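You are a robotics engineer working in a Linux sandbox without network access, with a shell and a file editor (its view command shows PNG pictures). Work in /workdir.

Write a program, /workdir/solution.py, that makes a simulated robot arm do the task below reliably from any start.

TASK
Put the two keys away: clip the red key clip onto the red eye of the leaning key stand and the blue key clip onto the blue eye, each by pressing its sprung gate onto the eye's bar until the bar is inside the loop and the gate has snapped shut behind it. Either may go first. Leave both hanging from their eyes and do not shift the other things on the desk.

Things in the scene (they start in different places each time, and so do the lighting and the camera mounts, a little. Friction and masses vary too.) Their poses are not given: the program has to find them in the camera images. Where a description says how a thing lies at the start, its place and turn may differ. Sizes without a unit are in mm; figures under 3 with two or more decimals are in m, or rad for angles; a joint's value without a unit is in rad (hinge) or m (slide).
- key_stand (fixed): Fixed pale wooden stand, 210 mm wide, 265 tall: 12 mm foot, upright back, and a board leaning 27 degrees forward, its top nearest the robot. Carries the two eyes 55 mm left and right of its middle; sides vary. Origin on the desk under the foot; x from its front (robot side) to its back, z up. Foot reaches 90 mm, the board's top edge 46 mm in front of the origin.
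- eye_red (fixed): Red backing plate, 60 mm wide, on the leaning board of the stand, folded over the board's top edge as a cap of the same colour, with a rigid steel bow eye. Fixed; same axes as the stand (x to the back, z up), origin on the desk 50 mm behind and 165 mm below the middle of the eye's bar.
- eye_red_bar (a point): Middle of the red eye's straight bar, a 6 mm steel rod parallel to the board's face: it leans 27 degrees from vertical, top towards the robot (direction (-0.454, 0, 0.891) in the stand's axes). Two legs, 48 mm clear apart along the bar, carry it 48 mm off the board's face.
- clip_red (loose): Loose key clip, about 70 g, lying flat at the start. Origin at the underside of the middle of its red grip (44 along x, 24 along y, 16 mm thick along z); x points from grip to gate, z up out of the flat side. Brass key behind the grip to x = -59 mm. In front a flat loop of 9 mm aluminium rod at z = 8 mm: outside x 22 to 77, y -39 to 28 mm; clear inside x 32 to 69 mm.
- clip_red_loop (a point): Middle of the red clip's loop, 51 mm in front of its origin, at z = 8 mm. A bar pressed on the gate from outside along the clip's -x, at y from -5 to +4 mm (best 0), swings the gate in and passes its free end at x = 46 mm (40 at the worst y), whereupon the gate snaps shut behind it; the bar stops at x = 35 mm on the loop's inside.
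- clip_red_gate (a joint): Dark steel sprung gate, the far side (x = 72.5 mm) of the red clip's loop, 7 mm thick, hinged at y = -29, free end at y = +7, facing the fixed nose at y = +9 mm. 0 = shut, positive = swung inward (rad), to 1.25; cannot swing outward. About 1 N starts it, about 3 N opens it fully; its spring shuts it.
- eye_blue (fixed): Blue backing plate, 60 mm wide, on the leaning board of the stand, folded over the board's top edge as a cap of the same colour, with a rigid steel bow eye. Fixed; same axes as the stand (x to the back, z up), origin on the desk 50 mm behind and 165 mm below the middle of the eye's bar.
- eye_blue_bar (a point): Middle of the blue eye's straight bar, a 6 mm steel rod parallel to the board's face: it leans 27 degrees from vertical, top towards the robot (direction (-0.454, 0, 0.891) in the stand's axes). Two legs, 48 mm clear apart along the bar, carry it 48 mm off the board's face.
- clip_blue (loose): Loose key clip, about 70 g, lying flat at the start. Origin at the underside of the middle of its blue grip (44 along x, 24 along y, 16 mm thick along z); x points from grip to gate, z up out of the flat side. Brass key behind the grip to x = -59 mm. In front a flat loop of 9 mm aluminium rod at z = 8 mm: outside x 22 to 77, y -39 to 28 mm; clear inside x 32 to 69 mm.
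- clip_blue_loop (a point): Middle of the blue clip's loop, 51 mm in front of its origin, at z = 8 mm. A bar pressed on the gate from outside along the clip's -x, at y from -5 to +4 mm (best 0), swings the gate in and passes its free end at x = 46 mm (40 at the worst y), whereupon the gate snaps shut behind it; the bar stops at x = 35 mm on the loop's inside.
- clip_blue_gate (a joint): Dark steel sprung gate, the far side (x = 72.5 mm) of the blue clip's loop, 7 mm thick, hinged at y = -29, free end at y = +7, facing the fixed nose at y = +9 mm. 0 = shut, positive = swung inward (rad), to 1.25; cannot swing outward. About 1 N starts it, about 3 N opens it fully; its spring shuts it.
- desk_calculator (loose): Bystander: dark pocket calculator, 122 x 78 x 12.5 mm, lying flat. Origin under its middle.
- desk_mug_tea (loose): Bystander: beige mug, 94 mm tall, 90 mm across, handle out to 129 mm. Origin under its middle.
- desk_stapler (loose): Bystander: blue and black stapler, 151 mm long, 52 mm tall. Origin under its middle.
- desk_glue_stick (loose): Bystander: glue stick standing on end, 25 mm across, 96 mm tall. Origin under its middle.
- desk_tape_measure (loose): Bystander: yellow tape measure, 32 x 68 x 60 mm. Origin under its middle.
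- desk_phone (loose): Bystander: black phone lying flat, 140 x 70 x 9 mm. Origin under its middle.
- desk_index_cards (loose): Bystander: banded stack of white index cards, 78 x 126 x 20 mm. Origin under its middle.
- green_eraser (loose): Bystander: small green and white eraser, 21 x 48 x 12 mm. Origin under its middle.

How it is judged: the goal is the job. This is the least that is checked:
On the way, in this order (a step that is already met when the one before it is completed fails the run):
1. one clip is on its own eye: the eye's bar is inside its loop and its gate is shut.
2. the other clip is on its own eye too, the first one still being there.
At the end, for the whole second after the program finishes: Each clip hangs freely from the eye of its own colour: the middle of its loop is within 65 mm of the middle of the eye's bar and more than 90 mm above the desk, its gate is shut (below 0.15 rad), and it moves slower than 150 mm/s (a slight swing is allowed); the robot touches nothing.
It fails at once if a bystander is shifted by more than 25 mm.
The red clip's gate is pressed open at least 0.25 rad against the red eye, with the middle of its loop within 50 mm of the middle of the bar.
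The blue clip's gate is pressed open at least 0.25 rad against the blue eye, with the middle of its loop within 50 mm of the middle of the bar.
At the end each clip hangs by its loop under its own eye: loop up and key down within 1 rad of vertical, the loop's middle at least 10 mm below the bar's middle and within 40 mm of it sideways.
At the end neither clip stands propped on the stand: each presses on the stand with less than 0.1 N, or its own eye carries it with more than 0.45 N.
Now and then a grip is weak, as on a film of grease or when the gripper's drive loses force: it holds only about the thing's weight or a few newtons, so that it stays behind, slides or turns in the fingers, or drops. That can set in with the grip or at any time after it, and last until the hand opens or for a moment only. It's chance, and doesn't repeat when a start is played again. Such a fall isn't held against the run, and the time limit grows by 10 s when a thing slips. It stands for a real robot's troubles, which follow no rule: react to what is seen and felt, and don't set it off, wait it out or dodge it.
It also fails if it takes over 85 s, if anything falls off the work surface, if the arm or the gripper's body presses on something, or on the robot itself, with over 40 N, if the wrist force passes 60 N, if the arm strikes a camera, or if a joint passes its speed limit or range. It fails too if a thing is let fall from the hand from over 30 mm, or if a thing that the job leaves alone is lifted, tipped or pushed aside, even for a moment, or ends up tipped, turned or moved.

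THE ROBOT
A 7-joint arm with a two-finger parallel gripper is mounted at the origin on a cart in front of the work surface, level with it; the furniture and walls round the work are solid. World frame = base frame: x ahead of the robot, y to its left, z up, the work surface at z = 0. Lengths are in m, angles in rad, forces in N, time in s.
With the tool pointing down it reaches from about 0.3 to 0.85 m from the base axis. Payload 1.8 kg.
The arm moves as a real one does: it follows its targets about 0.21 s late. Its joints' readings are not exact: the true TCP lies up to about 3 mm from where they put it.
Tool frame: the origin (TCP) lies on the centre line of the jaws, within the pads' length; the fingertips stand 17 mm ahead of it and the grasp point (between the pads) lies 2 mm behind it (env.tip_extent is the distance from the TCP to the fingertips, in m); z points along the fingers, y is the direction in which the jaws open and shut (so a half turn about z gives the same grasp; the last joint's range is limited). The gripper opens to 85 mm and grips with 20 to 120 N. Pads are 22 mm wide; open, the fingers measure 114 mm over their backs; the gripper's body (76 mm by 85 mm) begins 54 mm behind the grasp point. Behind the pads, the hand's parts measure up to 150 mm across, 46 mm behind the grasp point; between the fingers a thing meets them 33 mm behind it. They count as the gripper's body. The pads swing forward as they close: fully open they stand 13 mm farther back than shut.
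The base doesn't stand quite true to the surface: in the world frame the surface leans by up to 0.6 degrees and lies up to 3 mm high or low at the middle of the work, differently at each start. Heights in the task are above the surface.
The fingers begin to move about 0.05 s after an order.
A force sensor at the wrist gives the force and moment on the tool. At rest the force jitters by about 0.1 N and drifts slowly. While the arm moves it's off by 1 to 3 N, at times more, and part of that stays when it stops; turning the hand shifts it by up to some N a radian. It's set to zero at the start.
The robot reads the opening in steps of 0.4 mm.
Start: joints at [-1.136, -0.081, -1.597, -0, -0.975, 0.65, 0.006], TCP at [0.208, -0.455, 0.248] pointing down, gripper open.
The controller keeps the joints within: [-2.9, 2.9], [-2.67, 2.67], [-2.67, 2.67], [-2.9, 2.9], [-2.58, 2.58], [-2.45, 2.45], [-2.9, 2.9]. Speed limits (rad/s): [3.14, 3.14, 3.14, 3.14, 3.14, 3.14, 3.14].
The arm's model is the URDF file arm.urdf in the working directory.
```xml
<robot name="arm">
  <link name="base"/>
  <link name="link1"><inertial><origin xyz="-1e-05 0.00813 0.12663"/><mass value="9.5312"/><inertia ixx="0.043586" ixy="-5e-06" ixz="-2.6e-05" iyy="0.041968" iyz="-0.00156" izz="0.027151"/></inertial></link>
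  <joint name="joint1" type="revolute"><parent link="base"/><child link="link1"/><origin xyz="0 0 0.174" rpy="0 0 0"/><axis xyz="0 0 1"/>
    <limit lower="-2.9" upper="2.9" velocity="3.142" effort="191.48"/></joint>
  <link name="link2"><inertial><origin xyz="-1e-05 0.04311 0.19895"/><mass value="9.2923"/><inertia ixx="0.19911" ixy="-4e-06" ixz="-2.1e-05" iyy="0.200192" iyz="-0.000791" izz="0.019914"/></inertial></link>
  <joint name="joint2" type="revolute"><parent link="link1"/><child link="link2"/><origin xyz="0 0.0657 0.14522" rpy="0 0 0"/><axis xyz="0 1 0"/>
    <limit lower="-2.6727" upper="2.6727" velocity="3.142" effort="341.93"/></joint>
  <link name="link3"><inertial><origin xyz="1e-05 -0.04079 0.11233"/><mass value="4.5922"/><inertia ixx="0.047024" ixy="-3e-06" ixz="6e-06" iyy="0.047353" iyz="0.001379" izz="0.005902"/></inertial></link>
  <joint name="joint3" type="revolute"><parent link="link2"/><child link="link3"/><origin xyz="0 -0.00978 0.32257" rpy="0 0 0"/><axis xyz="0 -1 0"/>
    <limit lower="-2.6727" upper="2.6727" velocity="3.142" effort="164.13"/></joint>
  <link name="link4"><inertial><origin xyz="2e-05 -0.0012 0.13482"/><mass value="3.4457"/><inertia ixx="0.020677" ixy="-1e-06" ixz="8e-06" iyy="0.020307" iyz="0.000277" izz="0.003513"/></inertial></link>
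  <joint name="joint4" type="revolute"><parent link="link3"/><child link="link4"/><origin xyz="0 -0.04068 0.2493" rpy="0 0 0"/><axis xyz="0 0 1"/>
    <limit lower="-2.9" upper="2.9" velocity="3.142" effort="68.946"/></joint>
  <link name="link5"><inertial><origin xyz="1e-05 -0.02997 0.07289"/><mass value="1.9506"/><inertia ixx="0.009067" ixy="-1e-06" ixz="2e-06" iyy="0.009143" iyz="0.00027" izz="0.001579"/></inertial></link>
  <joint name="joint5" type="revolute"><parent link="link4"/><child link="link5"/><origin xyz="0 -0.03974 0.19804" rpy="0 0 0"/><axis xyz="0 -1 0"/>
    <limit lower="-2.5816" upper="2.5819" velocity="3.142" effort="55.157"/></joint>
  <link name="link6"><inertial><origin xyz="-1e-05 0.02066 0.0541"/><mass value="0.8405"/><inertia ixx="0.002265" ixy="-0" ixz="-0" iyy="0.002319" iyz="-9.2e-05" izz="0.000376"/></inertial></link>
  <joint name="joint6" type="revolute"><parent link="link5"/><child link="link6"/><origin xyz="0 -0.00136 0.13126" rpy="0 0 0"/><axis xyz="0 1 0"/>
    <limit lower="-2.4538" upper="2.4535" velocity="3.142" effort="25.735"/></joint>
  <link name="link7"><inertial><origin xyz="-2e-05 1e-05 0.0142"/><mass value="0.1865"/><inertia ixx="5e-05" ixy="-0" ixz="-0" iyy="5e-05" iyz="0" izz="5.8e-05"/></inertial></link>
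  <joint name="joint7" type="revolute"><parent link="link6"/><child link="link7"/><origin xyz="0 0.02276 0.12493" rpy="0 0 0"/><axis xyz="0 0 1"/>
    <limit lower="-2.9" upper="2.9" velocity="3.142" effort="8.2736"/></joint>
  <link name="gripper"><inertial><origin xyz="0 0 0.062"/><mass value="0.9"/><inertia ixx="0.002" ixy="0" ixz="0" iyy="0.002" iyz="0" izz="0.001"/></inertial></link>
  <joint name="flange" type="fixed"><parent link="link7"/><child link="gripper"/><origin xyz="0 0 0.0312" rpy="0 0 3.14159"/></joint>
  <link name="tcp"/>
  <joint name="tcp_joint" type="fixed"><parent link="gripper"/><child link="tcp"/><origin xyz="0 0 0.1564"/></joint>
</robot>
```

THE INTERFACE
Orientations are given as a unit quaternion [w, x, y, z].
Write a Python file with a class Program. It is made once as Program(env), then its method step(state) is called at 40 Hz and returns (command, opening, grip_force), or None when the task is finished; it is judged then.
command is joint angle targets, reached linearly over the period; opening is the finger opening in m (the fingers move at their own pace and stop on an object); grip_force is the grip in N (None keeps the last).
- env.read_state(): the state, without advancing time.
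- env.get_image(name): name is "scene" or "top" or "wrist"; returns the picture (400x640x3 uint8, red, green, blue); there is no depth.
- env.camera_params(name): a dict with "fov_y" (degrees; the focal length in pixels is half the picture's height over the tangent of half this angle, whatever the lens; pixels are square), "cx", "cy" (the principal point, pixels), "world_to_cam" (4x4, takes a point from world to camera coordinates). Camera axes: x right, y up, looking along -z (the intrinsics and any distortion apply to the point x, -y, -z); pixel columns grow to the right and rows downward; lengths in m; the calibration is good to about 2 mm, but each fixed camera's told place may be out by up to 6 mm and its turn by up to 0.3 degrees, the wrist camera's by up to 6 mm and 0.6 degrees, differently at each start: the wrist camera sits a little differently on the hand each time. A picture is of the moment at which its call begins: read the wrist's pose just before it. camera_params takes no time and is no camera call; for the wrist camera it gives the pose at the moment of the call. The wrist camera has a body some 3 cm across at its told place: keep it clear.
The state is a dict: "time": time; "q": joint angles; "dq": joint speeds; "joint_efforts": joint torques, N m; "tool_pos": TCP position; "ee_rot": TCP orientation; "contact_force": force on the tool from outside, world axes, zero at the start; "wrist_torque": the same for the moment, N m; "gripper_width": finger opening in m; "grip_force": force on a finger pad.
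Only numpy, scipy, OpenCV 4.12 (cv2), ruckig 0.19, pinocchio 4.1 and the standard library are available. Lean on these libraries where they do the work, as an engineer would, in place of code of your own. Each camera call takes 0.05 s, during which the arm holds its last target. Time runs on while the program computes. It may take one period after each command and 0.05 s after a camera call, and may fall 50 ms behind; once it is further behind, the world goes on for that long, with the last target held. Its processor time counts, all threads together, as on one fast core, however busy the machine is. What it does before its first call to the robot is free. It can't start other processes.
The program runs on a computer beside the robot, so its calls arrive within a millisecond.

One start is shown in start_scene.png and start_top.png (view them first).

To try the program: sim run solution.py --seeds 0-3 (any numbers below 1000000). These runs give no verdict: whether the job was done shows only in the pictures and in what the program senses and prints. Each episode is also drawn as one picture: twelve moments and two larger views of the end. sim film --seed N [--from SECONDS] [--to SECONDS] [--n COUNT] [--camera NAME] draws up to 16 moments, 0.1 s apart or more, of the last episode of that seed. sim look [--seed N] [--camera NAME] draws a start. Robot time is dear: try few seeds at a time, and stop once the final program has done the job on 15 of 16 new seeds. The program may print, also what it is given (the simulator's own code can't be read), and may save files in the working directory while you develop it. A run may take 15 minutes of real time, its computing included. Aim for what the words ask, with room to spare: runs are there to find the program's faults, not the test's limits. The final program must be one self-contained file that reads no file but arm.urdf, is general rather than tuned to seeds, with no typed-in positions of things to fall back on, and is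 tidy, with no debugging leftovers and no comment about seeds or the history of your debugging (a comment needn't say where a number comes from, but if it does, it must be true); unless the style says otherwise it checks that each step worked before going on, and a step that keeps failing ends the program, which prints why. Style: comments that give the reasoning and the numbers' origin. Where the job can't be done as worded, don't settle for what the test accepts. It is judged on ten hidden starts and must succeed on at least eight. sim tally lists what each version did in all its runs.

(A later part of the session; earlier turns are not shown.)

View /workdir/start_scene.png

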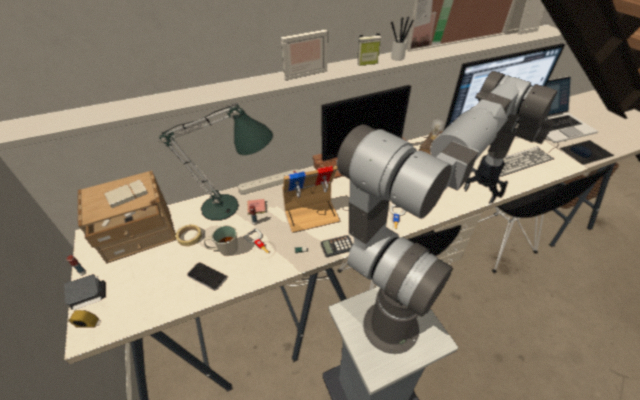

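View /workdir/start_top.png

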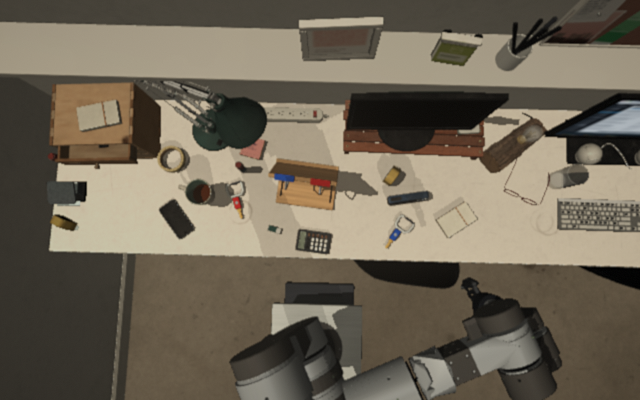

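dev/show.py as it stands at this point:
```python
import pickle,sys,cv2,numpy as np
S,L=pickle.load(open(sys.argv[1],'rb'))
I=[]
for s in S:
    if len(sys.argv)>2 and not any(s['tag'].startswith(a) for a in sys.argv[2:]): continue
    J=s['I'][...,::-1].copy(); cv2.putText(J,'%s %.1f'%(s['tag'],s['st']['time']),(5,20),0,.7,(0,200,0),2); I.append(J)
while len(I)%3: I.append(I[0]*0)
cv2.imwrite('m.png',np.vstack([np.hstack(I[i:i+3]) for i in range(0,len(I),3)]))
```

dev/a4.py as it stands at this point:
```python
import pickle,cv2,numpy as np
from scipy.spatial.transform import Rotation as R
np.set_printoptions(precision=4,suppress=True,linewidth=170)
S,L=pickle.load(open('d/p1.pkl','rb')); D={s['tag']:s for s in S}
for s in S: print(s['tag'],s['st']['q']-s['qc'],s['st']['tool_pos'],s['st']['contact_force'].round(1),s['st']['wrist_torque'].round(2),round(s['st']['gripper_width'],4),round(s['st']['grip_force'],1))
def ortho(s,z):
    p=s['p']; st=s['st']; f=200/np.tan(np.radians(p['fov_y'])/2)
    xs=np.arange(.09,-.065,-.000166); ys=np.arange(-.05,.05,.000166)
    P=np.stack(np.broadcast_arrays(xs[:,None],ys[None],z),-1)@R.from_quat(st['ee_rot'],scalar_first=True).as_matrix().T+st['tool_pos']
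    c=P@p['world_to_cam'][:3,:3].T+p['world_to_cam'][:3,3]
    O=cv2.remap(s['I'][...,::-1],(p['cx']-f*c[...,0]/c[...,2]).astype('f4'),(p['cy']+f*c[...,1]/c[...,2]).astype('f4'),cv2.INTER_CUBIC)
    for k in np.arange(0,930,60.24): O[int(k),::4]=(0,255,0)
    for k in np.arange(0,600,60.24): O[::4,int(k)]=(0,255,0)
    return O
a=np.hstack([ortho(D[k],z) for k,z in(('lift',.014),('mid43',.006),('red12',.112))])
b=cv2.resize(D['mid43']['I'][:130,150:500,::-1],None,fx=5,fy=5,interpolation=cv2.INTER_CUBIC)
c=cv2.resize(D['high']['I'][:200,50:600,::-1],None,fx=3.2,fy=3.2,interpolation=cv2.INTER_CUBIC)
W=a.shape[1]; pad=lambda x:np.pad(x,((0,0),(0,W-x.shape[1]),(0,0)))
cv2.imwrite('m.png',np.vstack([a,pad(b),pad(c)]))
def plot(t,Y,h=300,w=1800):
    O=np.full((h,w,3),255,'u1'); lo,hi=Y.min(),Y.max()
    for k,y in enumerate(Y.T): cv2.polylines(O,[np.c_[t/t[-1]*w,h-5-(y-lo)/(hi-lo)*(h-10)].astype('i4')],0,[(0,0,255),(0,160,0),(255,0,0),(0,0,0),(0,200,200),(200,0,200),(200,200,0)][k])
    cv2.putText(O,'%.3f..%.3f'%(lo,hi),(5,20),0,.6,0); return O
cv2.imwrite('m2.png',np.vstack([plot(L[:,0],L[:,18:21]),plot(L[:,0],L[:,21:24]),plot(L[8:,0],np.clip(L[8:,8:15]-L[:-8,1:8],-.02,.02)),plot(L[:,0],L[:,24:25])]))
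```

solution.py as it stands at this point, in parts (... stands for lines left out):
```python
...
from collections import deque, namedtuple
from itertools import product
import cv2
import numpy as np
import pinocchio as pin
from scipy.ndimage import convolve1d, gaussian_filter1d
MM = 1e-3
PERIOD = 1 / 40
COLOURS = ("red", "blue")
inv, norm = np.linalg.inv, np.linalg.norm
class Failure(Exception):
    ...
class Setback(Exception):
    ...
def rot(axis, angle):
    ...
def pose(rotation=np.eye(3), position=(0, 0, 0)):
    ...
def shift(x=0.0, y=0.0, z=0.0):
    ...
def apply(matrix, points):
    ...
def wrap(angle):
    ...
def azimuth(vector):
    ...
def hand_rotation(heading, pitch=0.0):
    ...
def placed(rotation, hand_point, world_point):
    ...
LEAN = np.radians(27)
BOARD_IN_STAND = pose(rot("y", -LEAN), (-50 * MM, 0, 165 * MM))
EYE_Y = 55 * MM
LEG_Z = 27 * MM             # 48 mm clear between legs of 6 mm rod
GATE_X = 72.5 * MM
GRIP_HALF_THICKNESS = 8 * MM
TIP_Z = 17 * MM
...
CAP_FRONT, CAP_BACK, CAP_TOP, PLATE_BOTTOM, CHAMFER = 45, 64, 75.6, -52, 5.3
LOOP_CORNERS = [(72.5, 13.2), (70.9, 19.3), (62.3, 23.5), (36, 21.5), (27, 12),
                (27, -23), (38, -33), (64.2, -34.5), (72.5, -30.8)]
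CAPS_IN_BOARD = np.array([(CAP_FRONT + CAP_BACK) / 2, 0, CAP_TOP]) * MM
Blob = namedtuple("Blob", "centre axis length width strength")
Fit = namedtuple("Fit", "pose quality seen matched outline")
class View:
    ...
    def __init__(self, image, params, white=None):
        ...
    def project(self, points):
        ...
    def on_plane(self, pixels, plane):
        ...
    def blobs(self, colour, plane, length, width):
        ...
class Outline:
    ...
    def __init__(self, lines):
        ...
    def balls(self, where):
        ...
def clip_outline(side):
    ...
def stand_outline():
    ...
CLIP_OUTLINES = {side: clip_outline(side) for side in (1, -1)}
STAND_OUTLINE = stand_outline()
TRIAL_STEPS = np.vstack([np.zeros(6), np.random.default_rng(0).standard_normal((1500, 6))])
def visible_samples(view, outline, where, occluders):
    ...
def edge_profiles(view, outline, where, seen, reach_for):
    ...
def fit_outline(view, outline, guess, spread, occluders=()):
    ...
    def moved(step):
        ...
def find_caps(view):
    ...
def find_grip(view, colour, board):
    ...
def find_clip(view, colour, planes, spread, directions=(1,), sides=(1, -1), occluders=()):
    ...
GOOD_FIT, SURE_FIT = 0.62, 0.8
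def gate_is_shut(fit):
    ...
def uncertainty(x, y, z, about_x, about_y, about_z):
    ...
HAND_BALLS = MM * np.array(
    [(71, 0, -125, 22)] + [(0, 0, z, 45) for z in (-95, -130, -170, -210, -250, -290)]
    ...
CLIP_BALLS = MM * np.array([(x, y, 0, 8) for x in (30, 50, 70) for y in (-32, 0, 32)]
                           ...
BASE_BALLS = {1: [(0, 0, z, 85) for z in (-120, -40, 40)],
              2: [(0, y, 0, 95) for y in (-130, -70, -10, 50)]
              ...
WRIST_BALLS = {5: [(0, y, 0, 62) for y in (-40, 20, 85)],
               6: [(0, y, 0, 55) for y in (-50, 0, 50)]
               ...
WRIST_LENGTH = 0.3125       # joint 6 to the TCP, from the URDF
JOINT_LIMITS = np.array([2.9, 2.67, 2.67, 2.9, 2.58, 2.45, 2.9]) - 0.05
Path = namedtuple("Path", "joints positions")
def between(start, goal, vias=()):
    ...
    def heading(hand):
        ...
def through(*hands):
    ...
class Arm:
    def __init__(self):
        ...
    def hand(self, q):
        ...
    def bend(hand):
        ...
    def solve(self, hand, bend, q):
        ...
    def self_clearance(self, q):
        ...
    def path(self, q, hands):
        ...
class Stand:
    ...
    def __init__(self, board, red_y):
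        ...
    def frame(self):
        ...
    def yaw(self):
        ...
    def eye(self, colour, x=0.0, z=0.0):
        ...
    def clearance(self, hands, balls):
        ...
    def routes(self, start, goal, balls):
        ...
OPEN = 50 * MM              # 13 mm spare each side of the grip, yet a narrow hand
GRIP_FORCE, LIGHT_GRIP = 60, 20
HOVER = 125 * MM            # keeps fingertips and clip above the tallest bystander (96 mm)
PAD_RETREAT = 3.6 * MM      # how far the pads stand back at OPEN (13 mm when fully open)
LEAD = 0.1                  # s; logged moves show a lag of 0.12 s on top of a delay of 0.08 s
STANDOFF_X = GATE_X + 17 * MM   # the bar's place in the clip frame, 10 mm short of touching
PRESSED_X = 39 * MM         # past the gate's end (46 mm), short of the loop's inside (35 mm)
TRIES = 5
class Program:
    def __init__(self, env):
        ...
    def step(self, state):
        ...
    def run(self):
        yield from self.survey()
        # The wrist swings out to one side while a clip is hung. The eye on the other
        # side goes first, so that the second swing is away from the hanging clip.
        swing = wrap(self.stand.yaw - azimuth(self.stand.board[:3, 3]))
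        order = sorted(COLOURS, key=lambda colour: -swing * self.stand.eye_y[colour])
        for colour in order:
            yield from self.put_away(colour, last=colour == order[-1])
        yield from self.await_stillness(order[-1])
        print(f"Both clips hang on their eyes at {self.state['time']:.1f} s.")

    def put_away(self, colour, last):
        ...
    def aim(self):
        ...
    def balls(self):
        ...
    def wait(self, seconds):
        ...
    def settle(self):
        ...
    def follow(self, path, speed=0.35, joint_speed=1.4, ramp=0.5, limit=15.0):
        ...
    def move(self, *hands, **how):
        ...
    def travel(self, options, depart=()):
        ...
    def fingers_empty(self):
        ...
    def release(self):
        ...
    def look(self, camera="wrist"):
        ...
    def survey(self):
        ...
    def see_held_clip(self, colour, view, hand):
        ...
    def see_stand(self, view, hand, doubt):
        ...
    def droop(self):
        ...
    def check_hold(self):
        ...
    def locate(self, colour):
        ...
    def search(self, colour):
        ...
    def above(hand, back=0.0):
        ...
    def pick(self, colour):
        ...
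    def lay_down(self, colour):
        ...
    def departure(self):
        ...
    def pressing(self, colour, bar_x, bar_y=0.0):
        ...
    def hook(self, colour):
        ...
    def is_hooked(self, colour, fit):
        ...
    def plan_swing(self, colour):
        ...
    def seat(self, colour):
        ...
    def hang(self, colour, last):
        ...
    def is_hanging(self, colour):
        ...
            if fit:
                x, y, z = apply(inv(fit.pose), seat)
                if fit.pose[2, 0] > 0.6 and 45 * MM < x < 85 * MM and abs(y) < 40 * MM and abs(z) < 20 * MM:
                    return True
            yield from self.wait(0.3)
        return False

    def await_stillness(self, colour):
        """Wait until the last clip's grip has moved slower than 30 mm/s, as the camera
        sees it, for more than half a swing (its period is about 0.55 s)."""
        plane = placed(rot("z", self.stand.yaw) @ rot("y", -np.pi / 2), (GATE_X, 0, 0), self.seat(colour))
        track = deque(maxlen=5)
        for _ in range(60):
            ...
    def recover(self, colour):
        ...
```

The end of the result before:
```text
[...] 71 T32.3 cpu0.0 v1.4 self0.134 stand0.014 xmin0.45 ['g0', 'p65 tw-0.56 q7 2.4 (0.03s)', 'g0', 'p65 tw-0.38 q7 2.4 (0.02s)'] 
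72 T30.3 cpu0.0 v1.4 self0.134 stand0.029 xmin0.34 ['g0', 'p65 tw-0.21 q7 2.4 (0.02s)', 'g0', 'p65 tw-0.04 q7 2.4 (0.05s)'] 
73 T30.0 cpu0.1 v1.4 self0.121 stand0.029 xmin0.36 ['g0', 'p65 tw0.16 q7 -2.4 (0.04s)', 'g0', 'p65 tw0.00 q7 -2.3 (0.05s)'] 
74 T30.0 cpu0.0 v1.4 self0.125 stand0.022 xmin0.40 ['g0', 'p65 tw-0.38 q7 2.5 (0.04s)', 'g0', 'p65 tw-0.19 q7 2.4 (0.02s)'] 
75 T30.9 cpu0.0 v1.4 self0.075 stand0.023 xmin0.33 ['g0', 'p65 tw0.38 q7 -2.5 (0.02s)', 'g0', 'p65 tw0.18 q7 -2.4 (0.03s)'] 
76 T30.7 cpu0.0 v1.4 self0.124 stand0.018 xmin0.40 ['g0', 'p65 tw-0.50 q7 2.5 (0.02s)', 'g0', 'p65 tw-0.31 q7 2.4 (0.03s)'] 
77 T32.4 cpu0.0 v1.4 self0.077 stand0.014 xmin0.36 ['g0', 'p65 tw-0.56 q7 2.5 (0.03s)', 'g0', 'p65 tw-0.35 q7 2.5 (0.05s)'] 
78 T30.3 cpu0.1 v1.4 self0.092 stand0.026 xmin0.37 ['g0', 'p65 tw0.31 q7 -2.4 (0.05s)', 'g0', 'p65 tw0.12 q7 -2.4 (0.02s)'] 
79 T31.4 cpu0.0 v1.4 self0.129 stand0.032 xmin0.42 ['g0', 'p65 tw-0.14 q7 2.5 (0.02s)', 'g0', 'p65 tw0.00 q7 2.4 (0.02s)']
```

```bash
cd /workdir; cat > dev/wrap.py <<'E'

# ---------------- development wrapper
import pickle, sys, os
np.set_printoptions(precision=1,suppress=True,linewidth=170)
_Base=Program; _fit=fit_outline; _SH=[]
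def fit_outline(view,outline,guess,spread,occluders=()):
    f=_fit(view,outline,guess,spread,occluders)
    _SH[-1]['fits'].append(dict(uv=view.project(apply(f.pose,outline.points))[0],seen=f.seen,m=f.matched,q=f.quality,stand=outline is STAND_OUTLINE,pose=f.pose,guess=guess,spread=spread,occ=list(occluders),side=-1 if outline is CLIP_OUTLINES[-1] else 1))
    return f
class _Env:
    def __init__(s,e): s.e=e
    def __getattr__(s,k): return getattr(s.e,k)
    def get_image(s,n):
        st=s.e.read_state(); p=s.e.camera_params(n); I=s.e.get_image(n)
        _SH.append(dict(tag=sys._getframe(2).f_code.co_name,st=st,p=p,I=I,fits=[])); return I
class Program(_Base):
    def __init__(s,env):
        super().__init__(_Env(env)); s.log=[]
    def step(s,st):
        s.log.append(np.r_[st['time'],s.target,st['q'],st['tool_pos'],st['contact_force'],st['wrist_torque'],st['gripper_width'],st['grip_force']])
        try: r=super().step(st)
        except Exception:
            import traceback; print(traceback.format_exc()); r=None
        if r is None:
            if VERB<0: pass
            n=len([f for f in os.listdir('d') if f.startswith('r_')]); pickle.dump((_SH,np.array(s.log)),open('d/r_%d.pkl'%n,'wb')); print('saved r_%d'%n)
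        return r
    def see_held_clip(s,c,v,h):
        f=super().see_held_clip(c,v,h)
        if VERB or not f: print('%.1f %s held'%(s.state['time'],_SH[-1]['tag']),f and '%s droop %.1f q%.2f gate %s bar %s F%s grip%.0f'%(s.held[:3,3]*1e3,np.degrees(s.droop),f.quality,gate_is_shut(f),apply(inv(f.pose),s.stand.eye(c))*1e3,s.state['contact_force'],s.state['grip_force']))
        return f
    def see_stand(s,v,h,doubt):
        b=s.stand.board; r=super().see_stand(v,h,doubt); f=_SH[-1]['fits'][-1]
        if VERB or not r: print('     stand',r,(inv(b)@f['pose'])[:3,3]*1e3,'q%.2f n%d'%(f['q'],f['seen'].sum()))
        return r
    def follow(s,*a,**k):
        r=yield from super().follow(*a,**k)
        if not r and (VERB or k.get('speed')!=.015): print('%.1f stopped'%s.state['time'],k,s.state['contact_force'],s.state['tool_pos']*1e3)
        return r
VERB=1
E
cat > dev/go.sh <<'E'
cat solution.py dev/wrap.py $2 > dev/run.py; sim run dev/run.py --seeds $1
E
cat > dev/show.py <<'E'
import pickle,sys,cv2,numpy as np
S,L=pickle.load(open('d/r_%s.pkl'%sys.argv[1],'rb')); t0,t1=(float(sys.argv[2]),float(sys.argv[3])) if len(sys.argv)>2 else (0.5,999)
I=[]; aw=0
for s in S:
    if not t0<=s['st']['time']<=t1: continue
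    if s['tag']=='await_stillness':
        aw+=1
        if s is not S[-1]: continue
    J=s['I'][...,::-1].copy(); tx='%s %.1f'%(s['tag'],s['st']['time'])
    for k in (0,1):
        F=[f for f in s['fits'] if f['stand']==k]
        if F:
            f=max(F,key=lambda f:f['q']); tx+=' q%.2f'%f['q']
            for u,a,b in zip(f['uv'],f['seen'],f['m']):
                if a: cv2.circle(J,tuple(np.rint(u).astype(int)),1,(0,255,0) if b else (255,0,255),-1)
    cv2.putText(J,tx,(5,390),0,.7,(0,255,255),2); I.append(J)
while len(I)%3: I.append(I[0]*0)
cv2.imwrite('m.png',np.vstack([np.hstack(I[i:i+3]) for i in range(0,len(I),3)]))
def plot(t,Y,h=250,w=1800):
    O=np.full((h,w,3),255,'u1'); lo,hi=Y.min(),Y.max()+1e-9; X=lambda x:(x-t[0])/(t[-1]-t[0])*w
    for k in range(int(t[0]),int(t[-1])+1): cv2.line(O,(int(X(k)),0),(int(X(k)),h),(230,230,230)); cv2.putText(O,str(k),(int(X(k)),h-3),0,.35,0)
    for k,y in enumerate(Y.T): cv2.polylines(O,[np.c_[X(t),h-5-(y-lo)/(hi-lo)*(h-10)].astype('i4')],0,[(0,0,255),(0,160,0),(255,0,0)][k])
    cv2.putText(O,'%.3f..%.3f'%(lo,hi),(5,20),0,.6,0); return O
L=L[(L[:,0]>=t0)&(L[:,0]<=t1)]
cv2.imwrite('m2.png',np.vstack([plot(L[:,0],L[:,18:21]),plot(L[:,0],L[:,15:18]),plot(L[:,0],np.c_[L[:,24]*1e3,L[:,25]])]))
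E
sh dev/go.sh 1; python3 dev/show.py 0
```

View /workdir/m.png

View /workdir/m2.png

```text
seed 1: ran (37.23 s)
  peaks (forces smoothed over 0.04 s; joint_speed as a share of its limit): {'wrist_N': 9.31, 'joint_speed': 0.45}
  printed:
    6.0 stopped {'speed': 0.015, 'ramp': 0.2, 'limit': 3} [-0.5  1.8  4.4] [477.  349.7  14.2]
    7.7 pick held [ 2.7 -4.1  9.3] droop -0.9 q0.97 gate True bar [  41.9 -279.6  119.7] F[1.8 2.3 0.1] grip60
    10.0 hook held [ 2.8 -4.1  9.1] droop -0.4 q0.99 gate True bar [89.3  0.9  1.5] F[-0.2  2.1 -0.5] grip60
         stand True [ 0.8  0.4 -0.2] q1.00 n8
    12.0 hook held [ 2.8 -4.2  9.1] droop -0.7 q1.00 gate True bar [39.1 -0.3  1.9] F[-0.4  1.7 -0.5] grip60
         stand True [ 0.1 -1.   0.1] q1.00 n31
    14.8 hang held [ 2.7 -4.1  9.1] droop -0.8 q0.99 gate True bar [63.4  5.4 16.1] F[-1.2  1.3 -0.1] grip60
         stand True [1.5 1.3 2.6] q0.92 n76
    22.3 stopped {'speed': 0.015, 'ramp': 0.2, 'limit': 3} [0.2 2.4 5.4] [ 501.9 -360.1   14.2]
    23.9 pick held [ 2.4 -4.2  9.4] droop -0.1 q1.00 gate True bar [ -4.1 341.5 123.5] F[ 1.9  1.3 -0.1] grip60
    26.0 hook held [ 2.6 -4.2  9.2] droop 0.4 q1.00 gate True bar [88.8  0.8  1.2] F[ 0.1  2.2 -0.8] grip61
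         stand True [-1.7 -0.1 -1. ] q0.89 n9
    27.9 hook held [ 2.5 -4.2  9.2] droop 0.3 q1.00 gate True bar [39.2 -0.2  2.1] F[-0.3  2.2 -0.6] grip61
         stand True [-0.2 -0.7 -0.1] q0.83 n30
    30.4 hang held [ 2.5 -4.2  9.2] droop 0.4 q1.00 gate True bar [62.5  2.1 17.2] F[-1.   1.9 -0.2] grip61
         stand True [1.9 1.5 0. ] q0.83 n114
    Both clips hang on their eyes at 35.9 s.
    saved r_0
seed 1 drawn, picture: /workdir/pics/film_4_1.png
1 run
```

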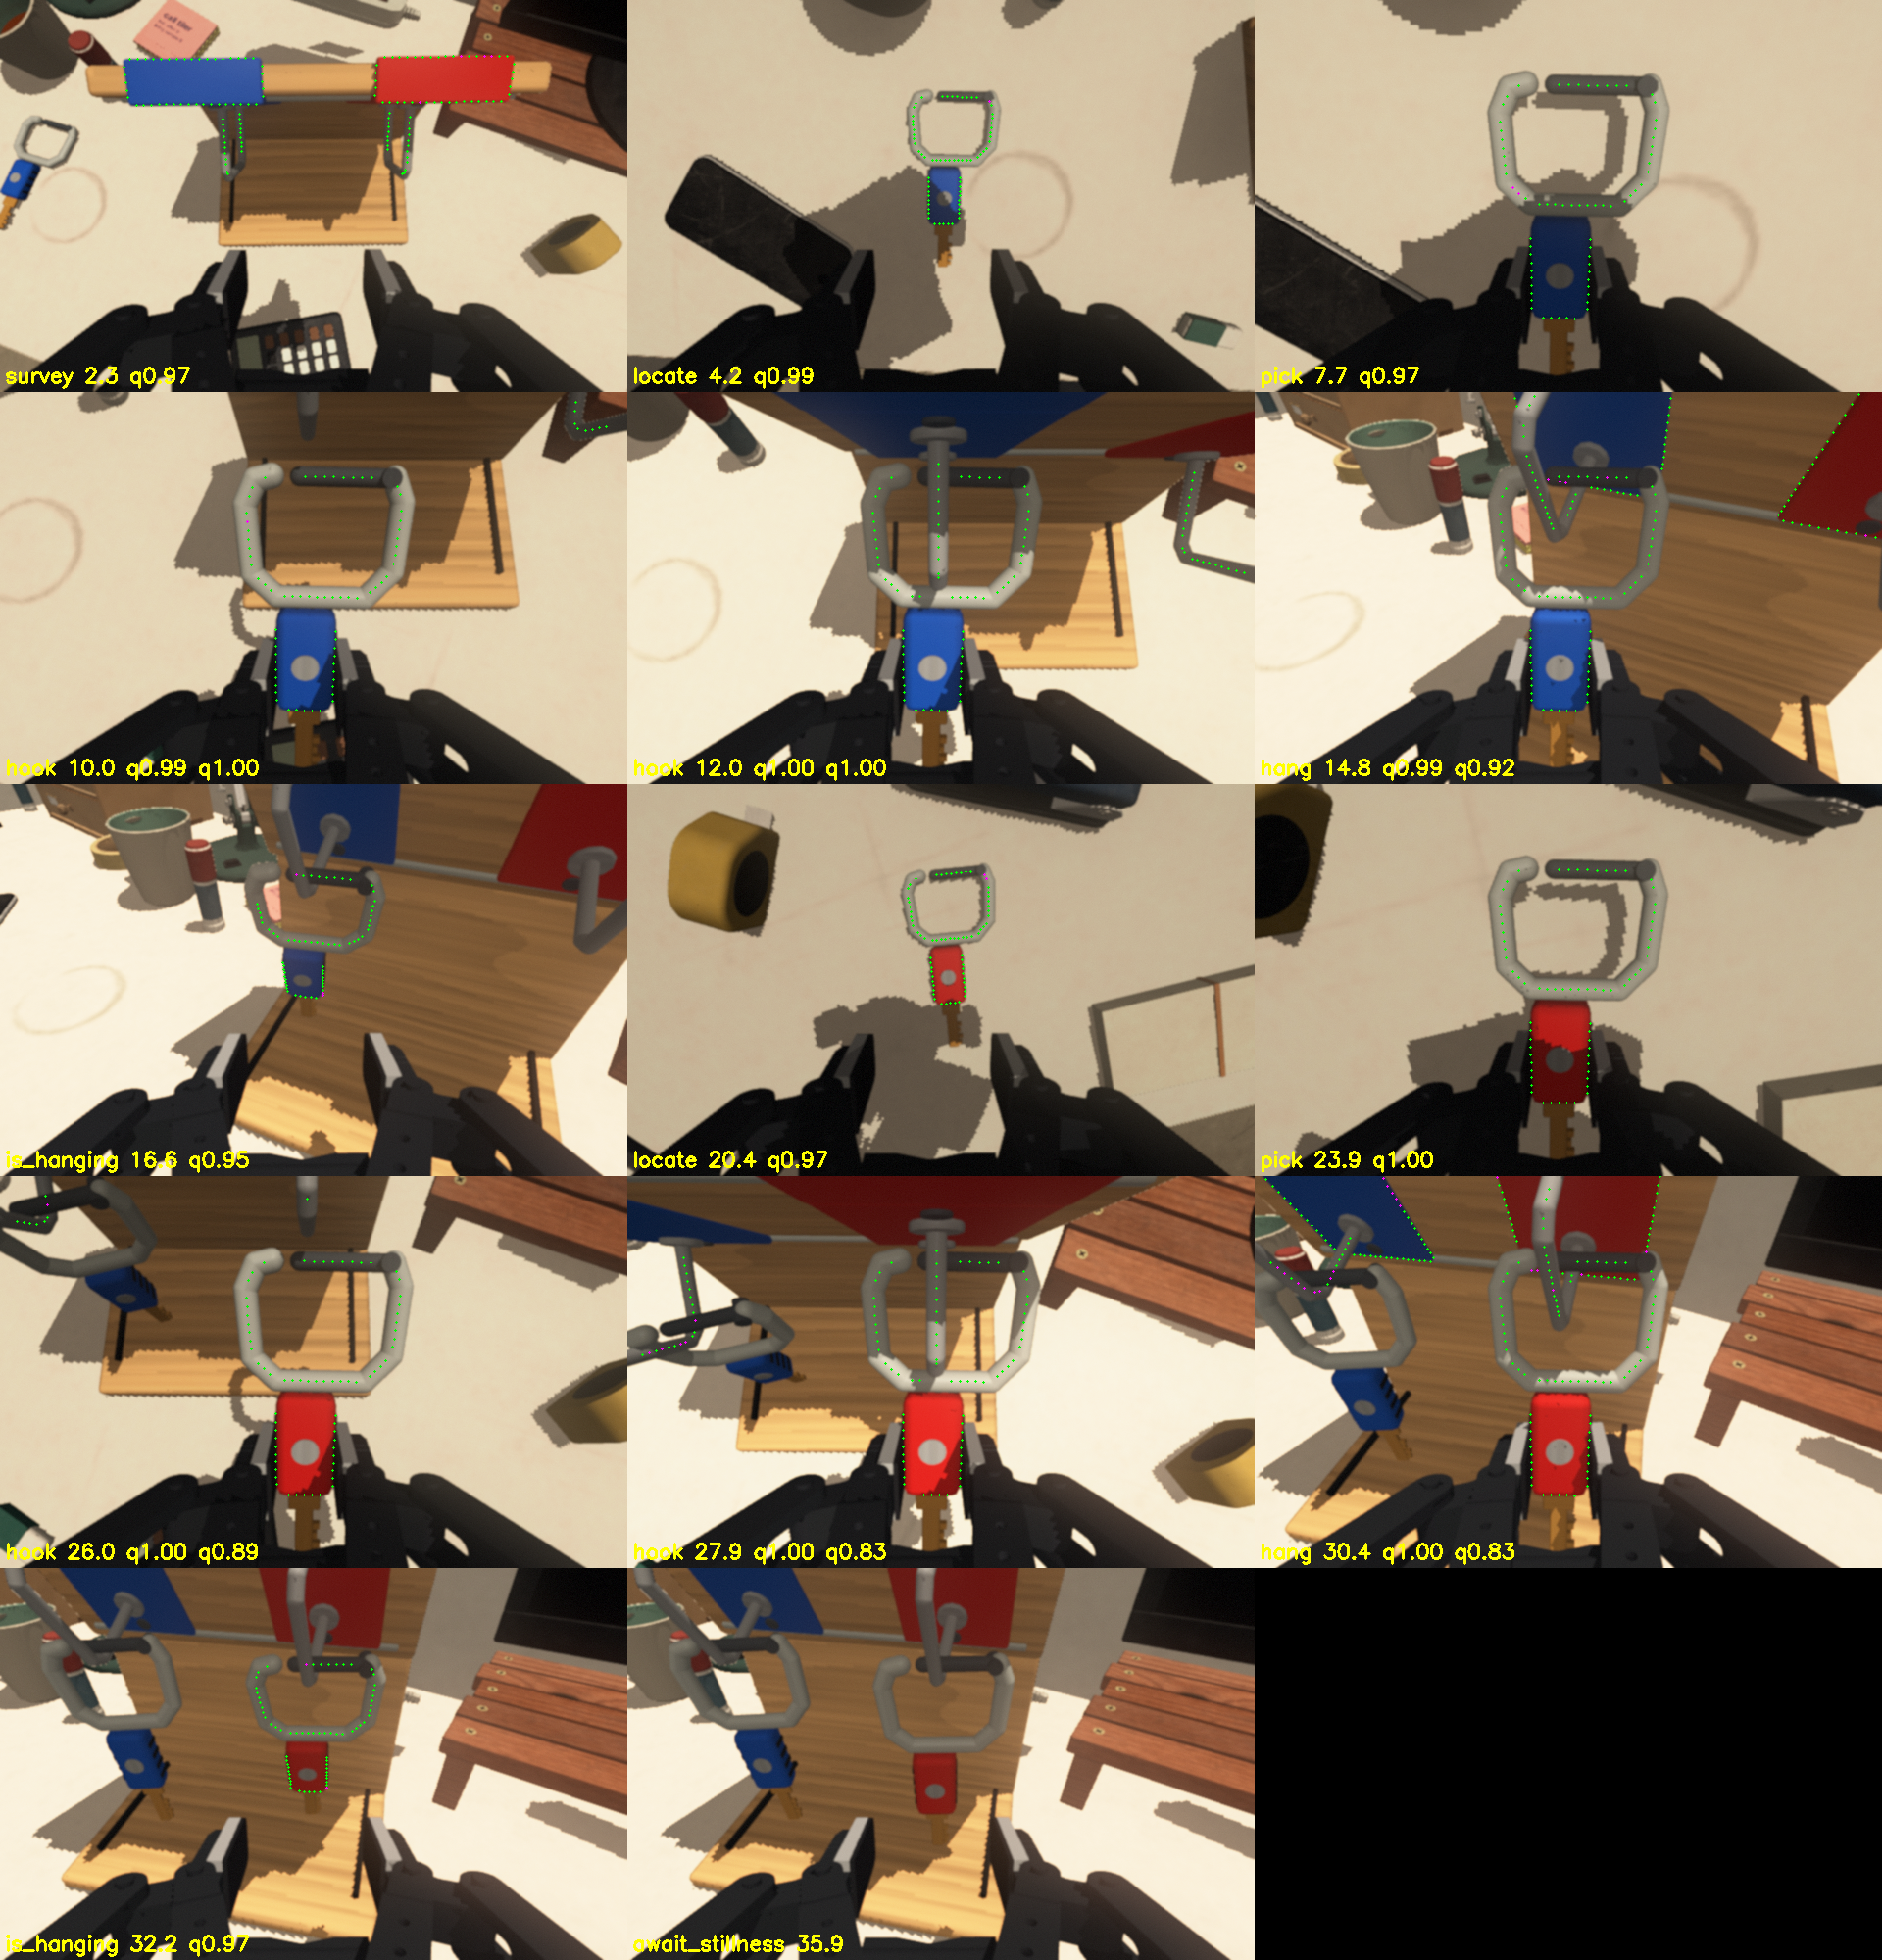

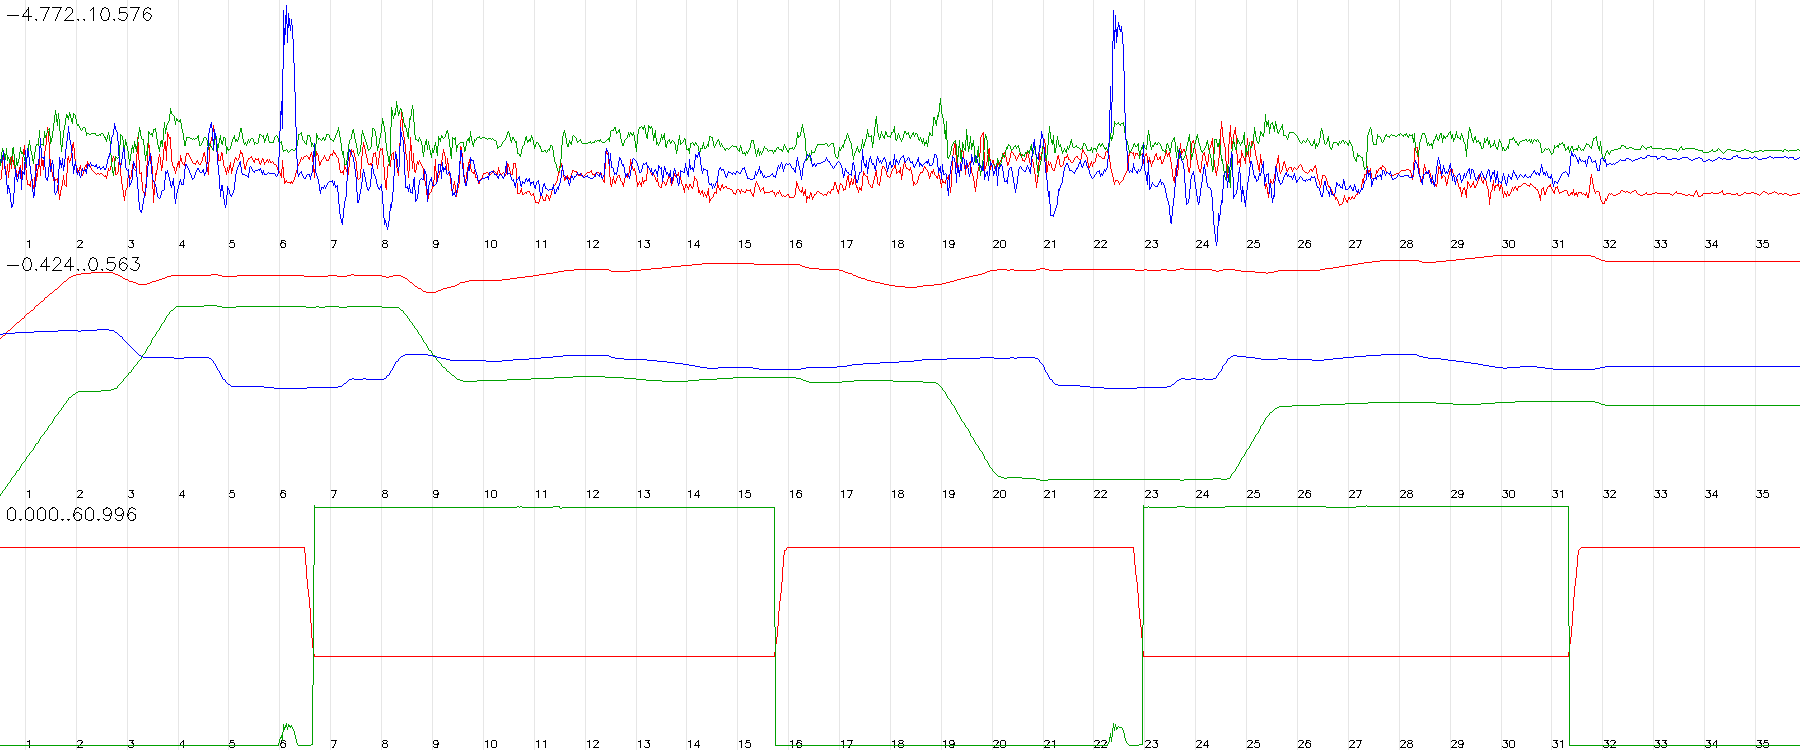

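View /workdir/pics/film_4_1.png

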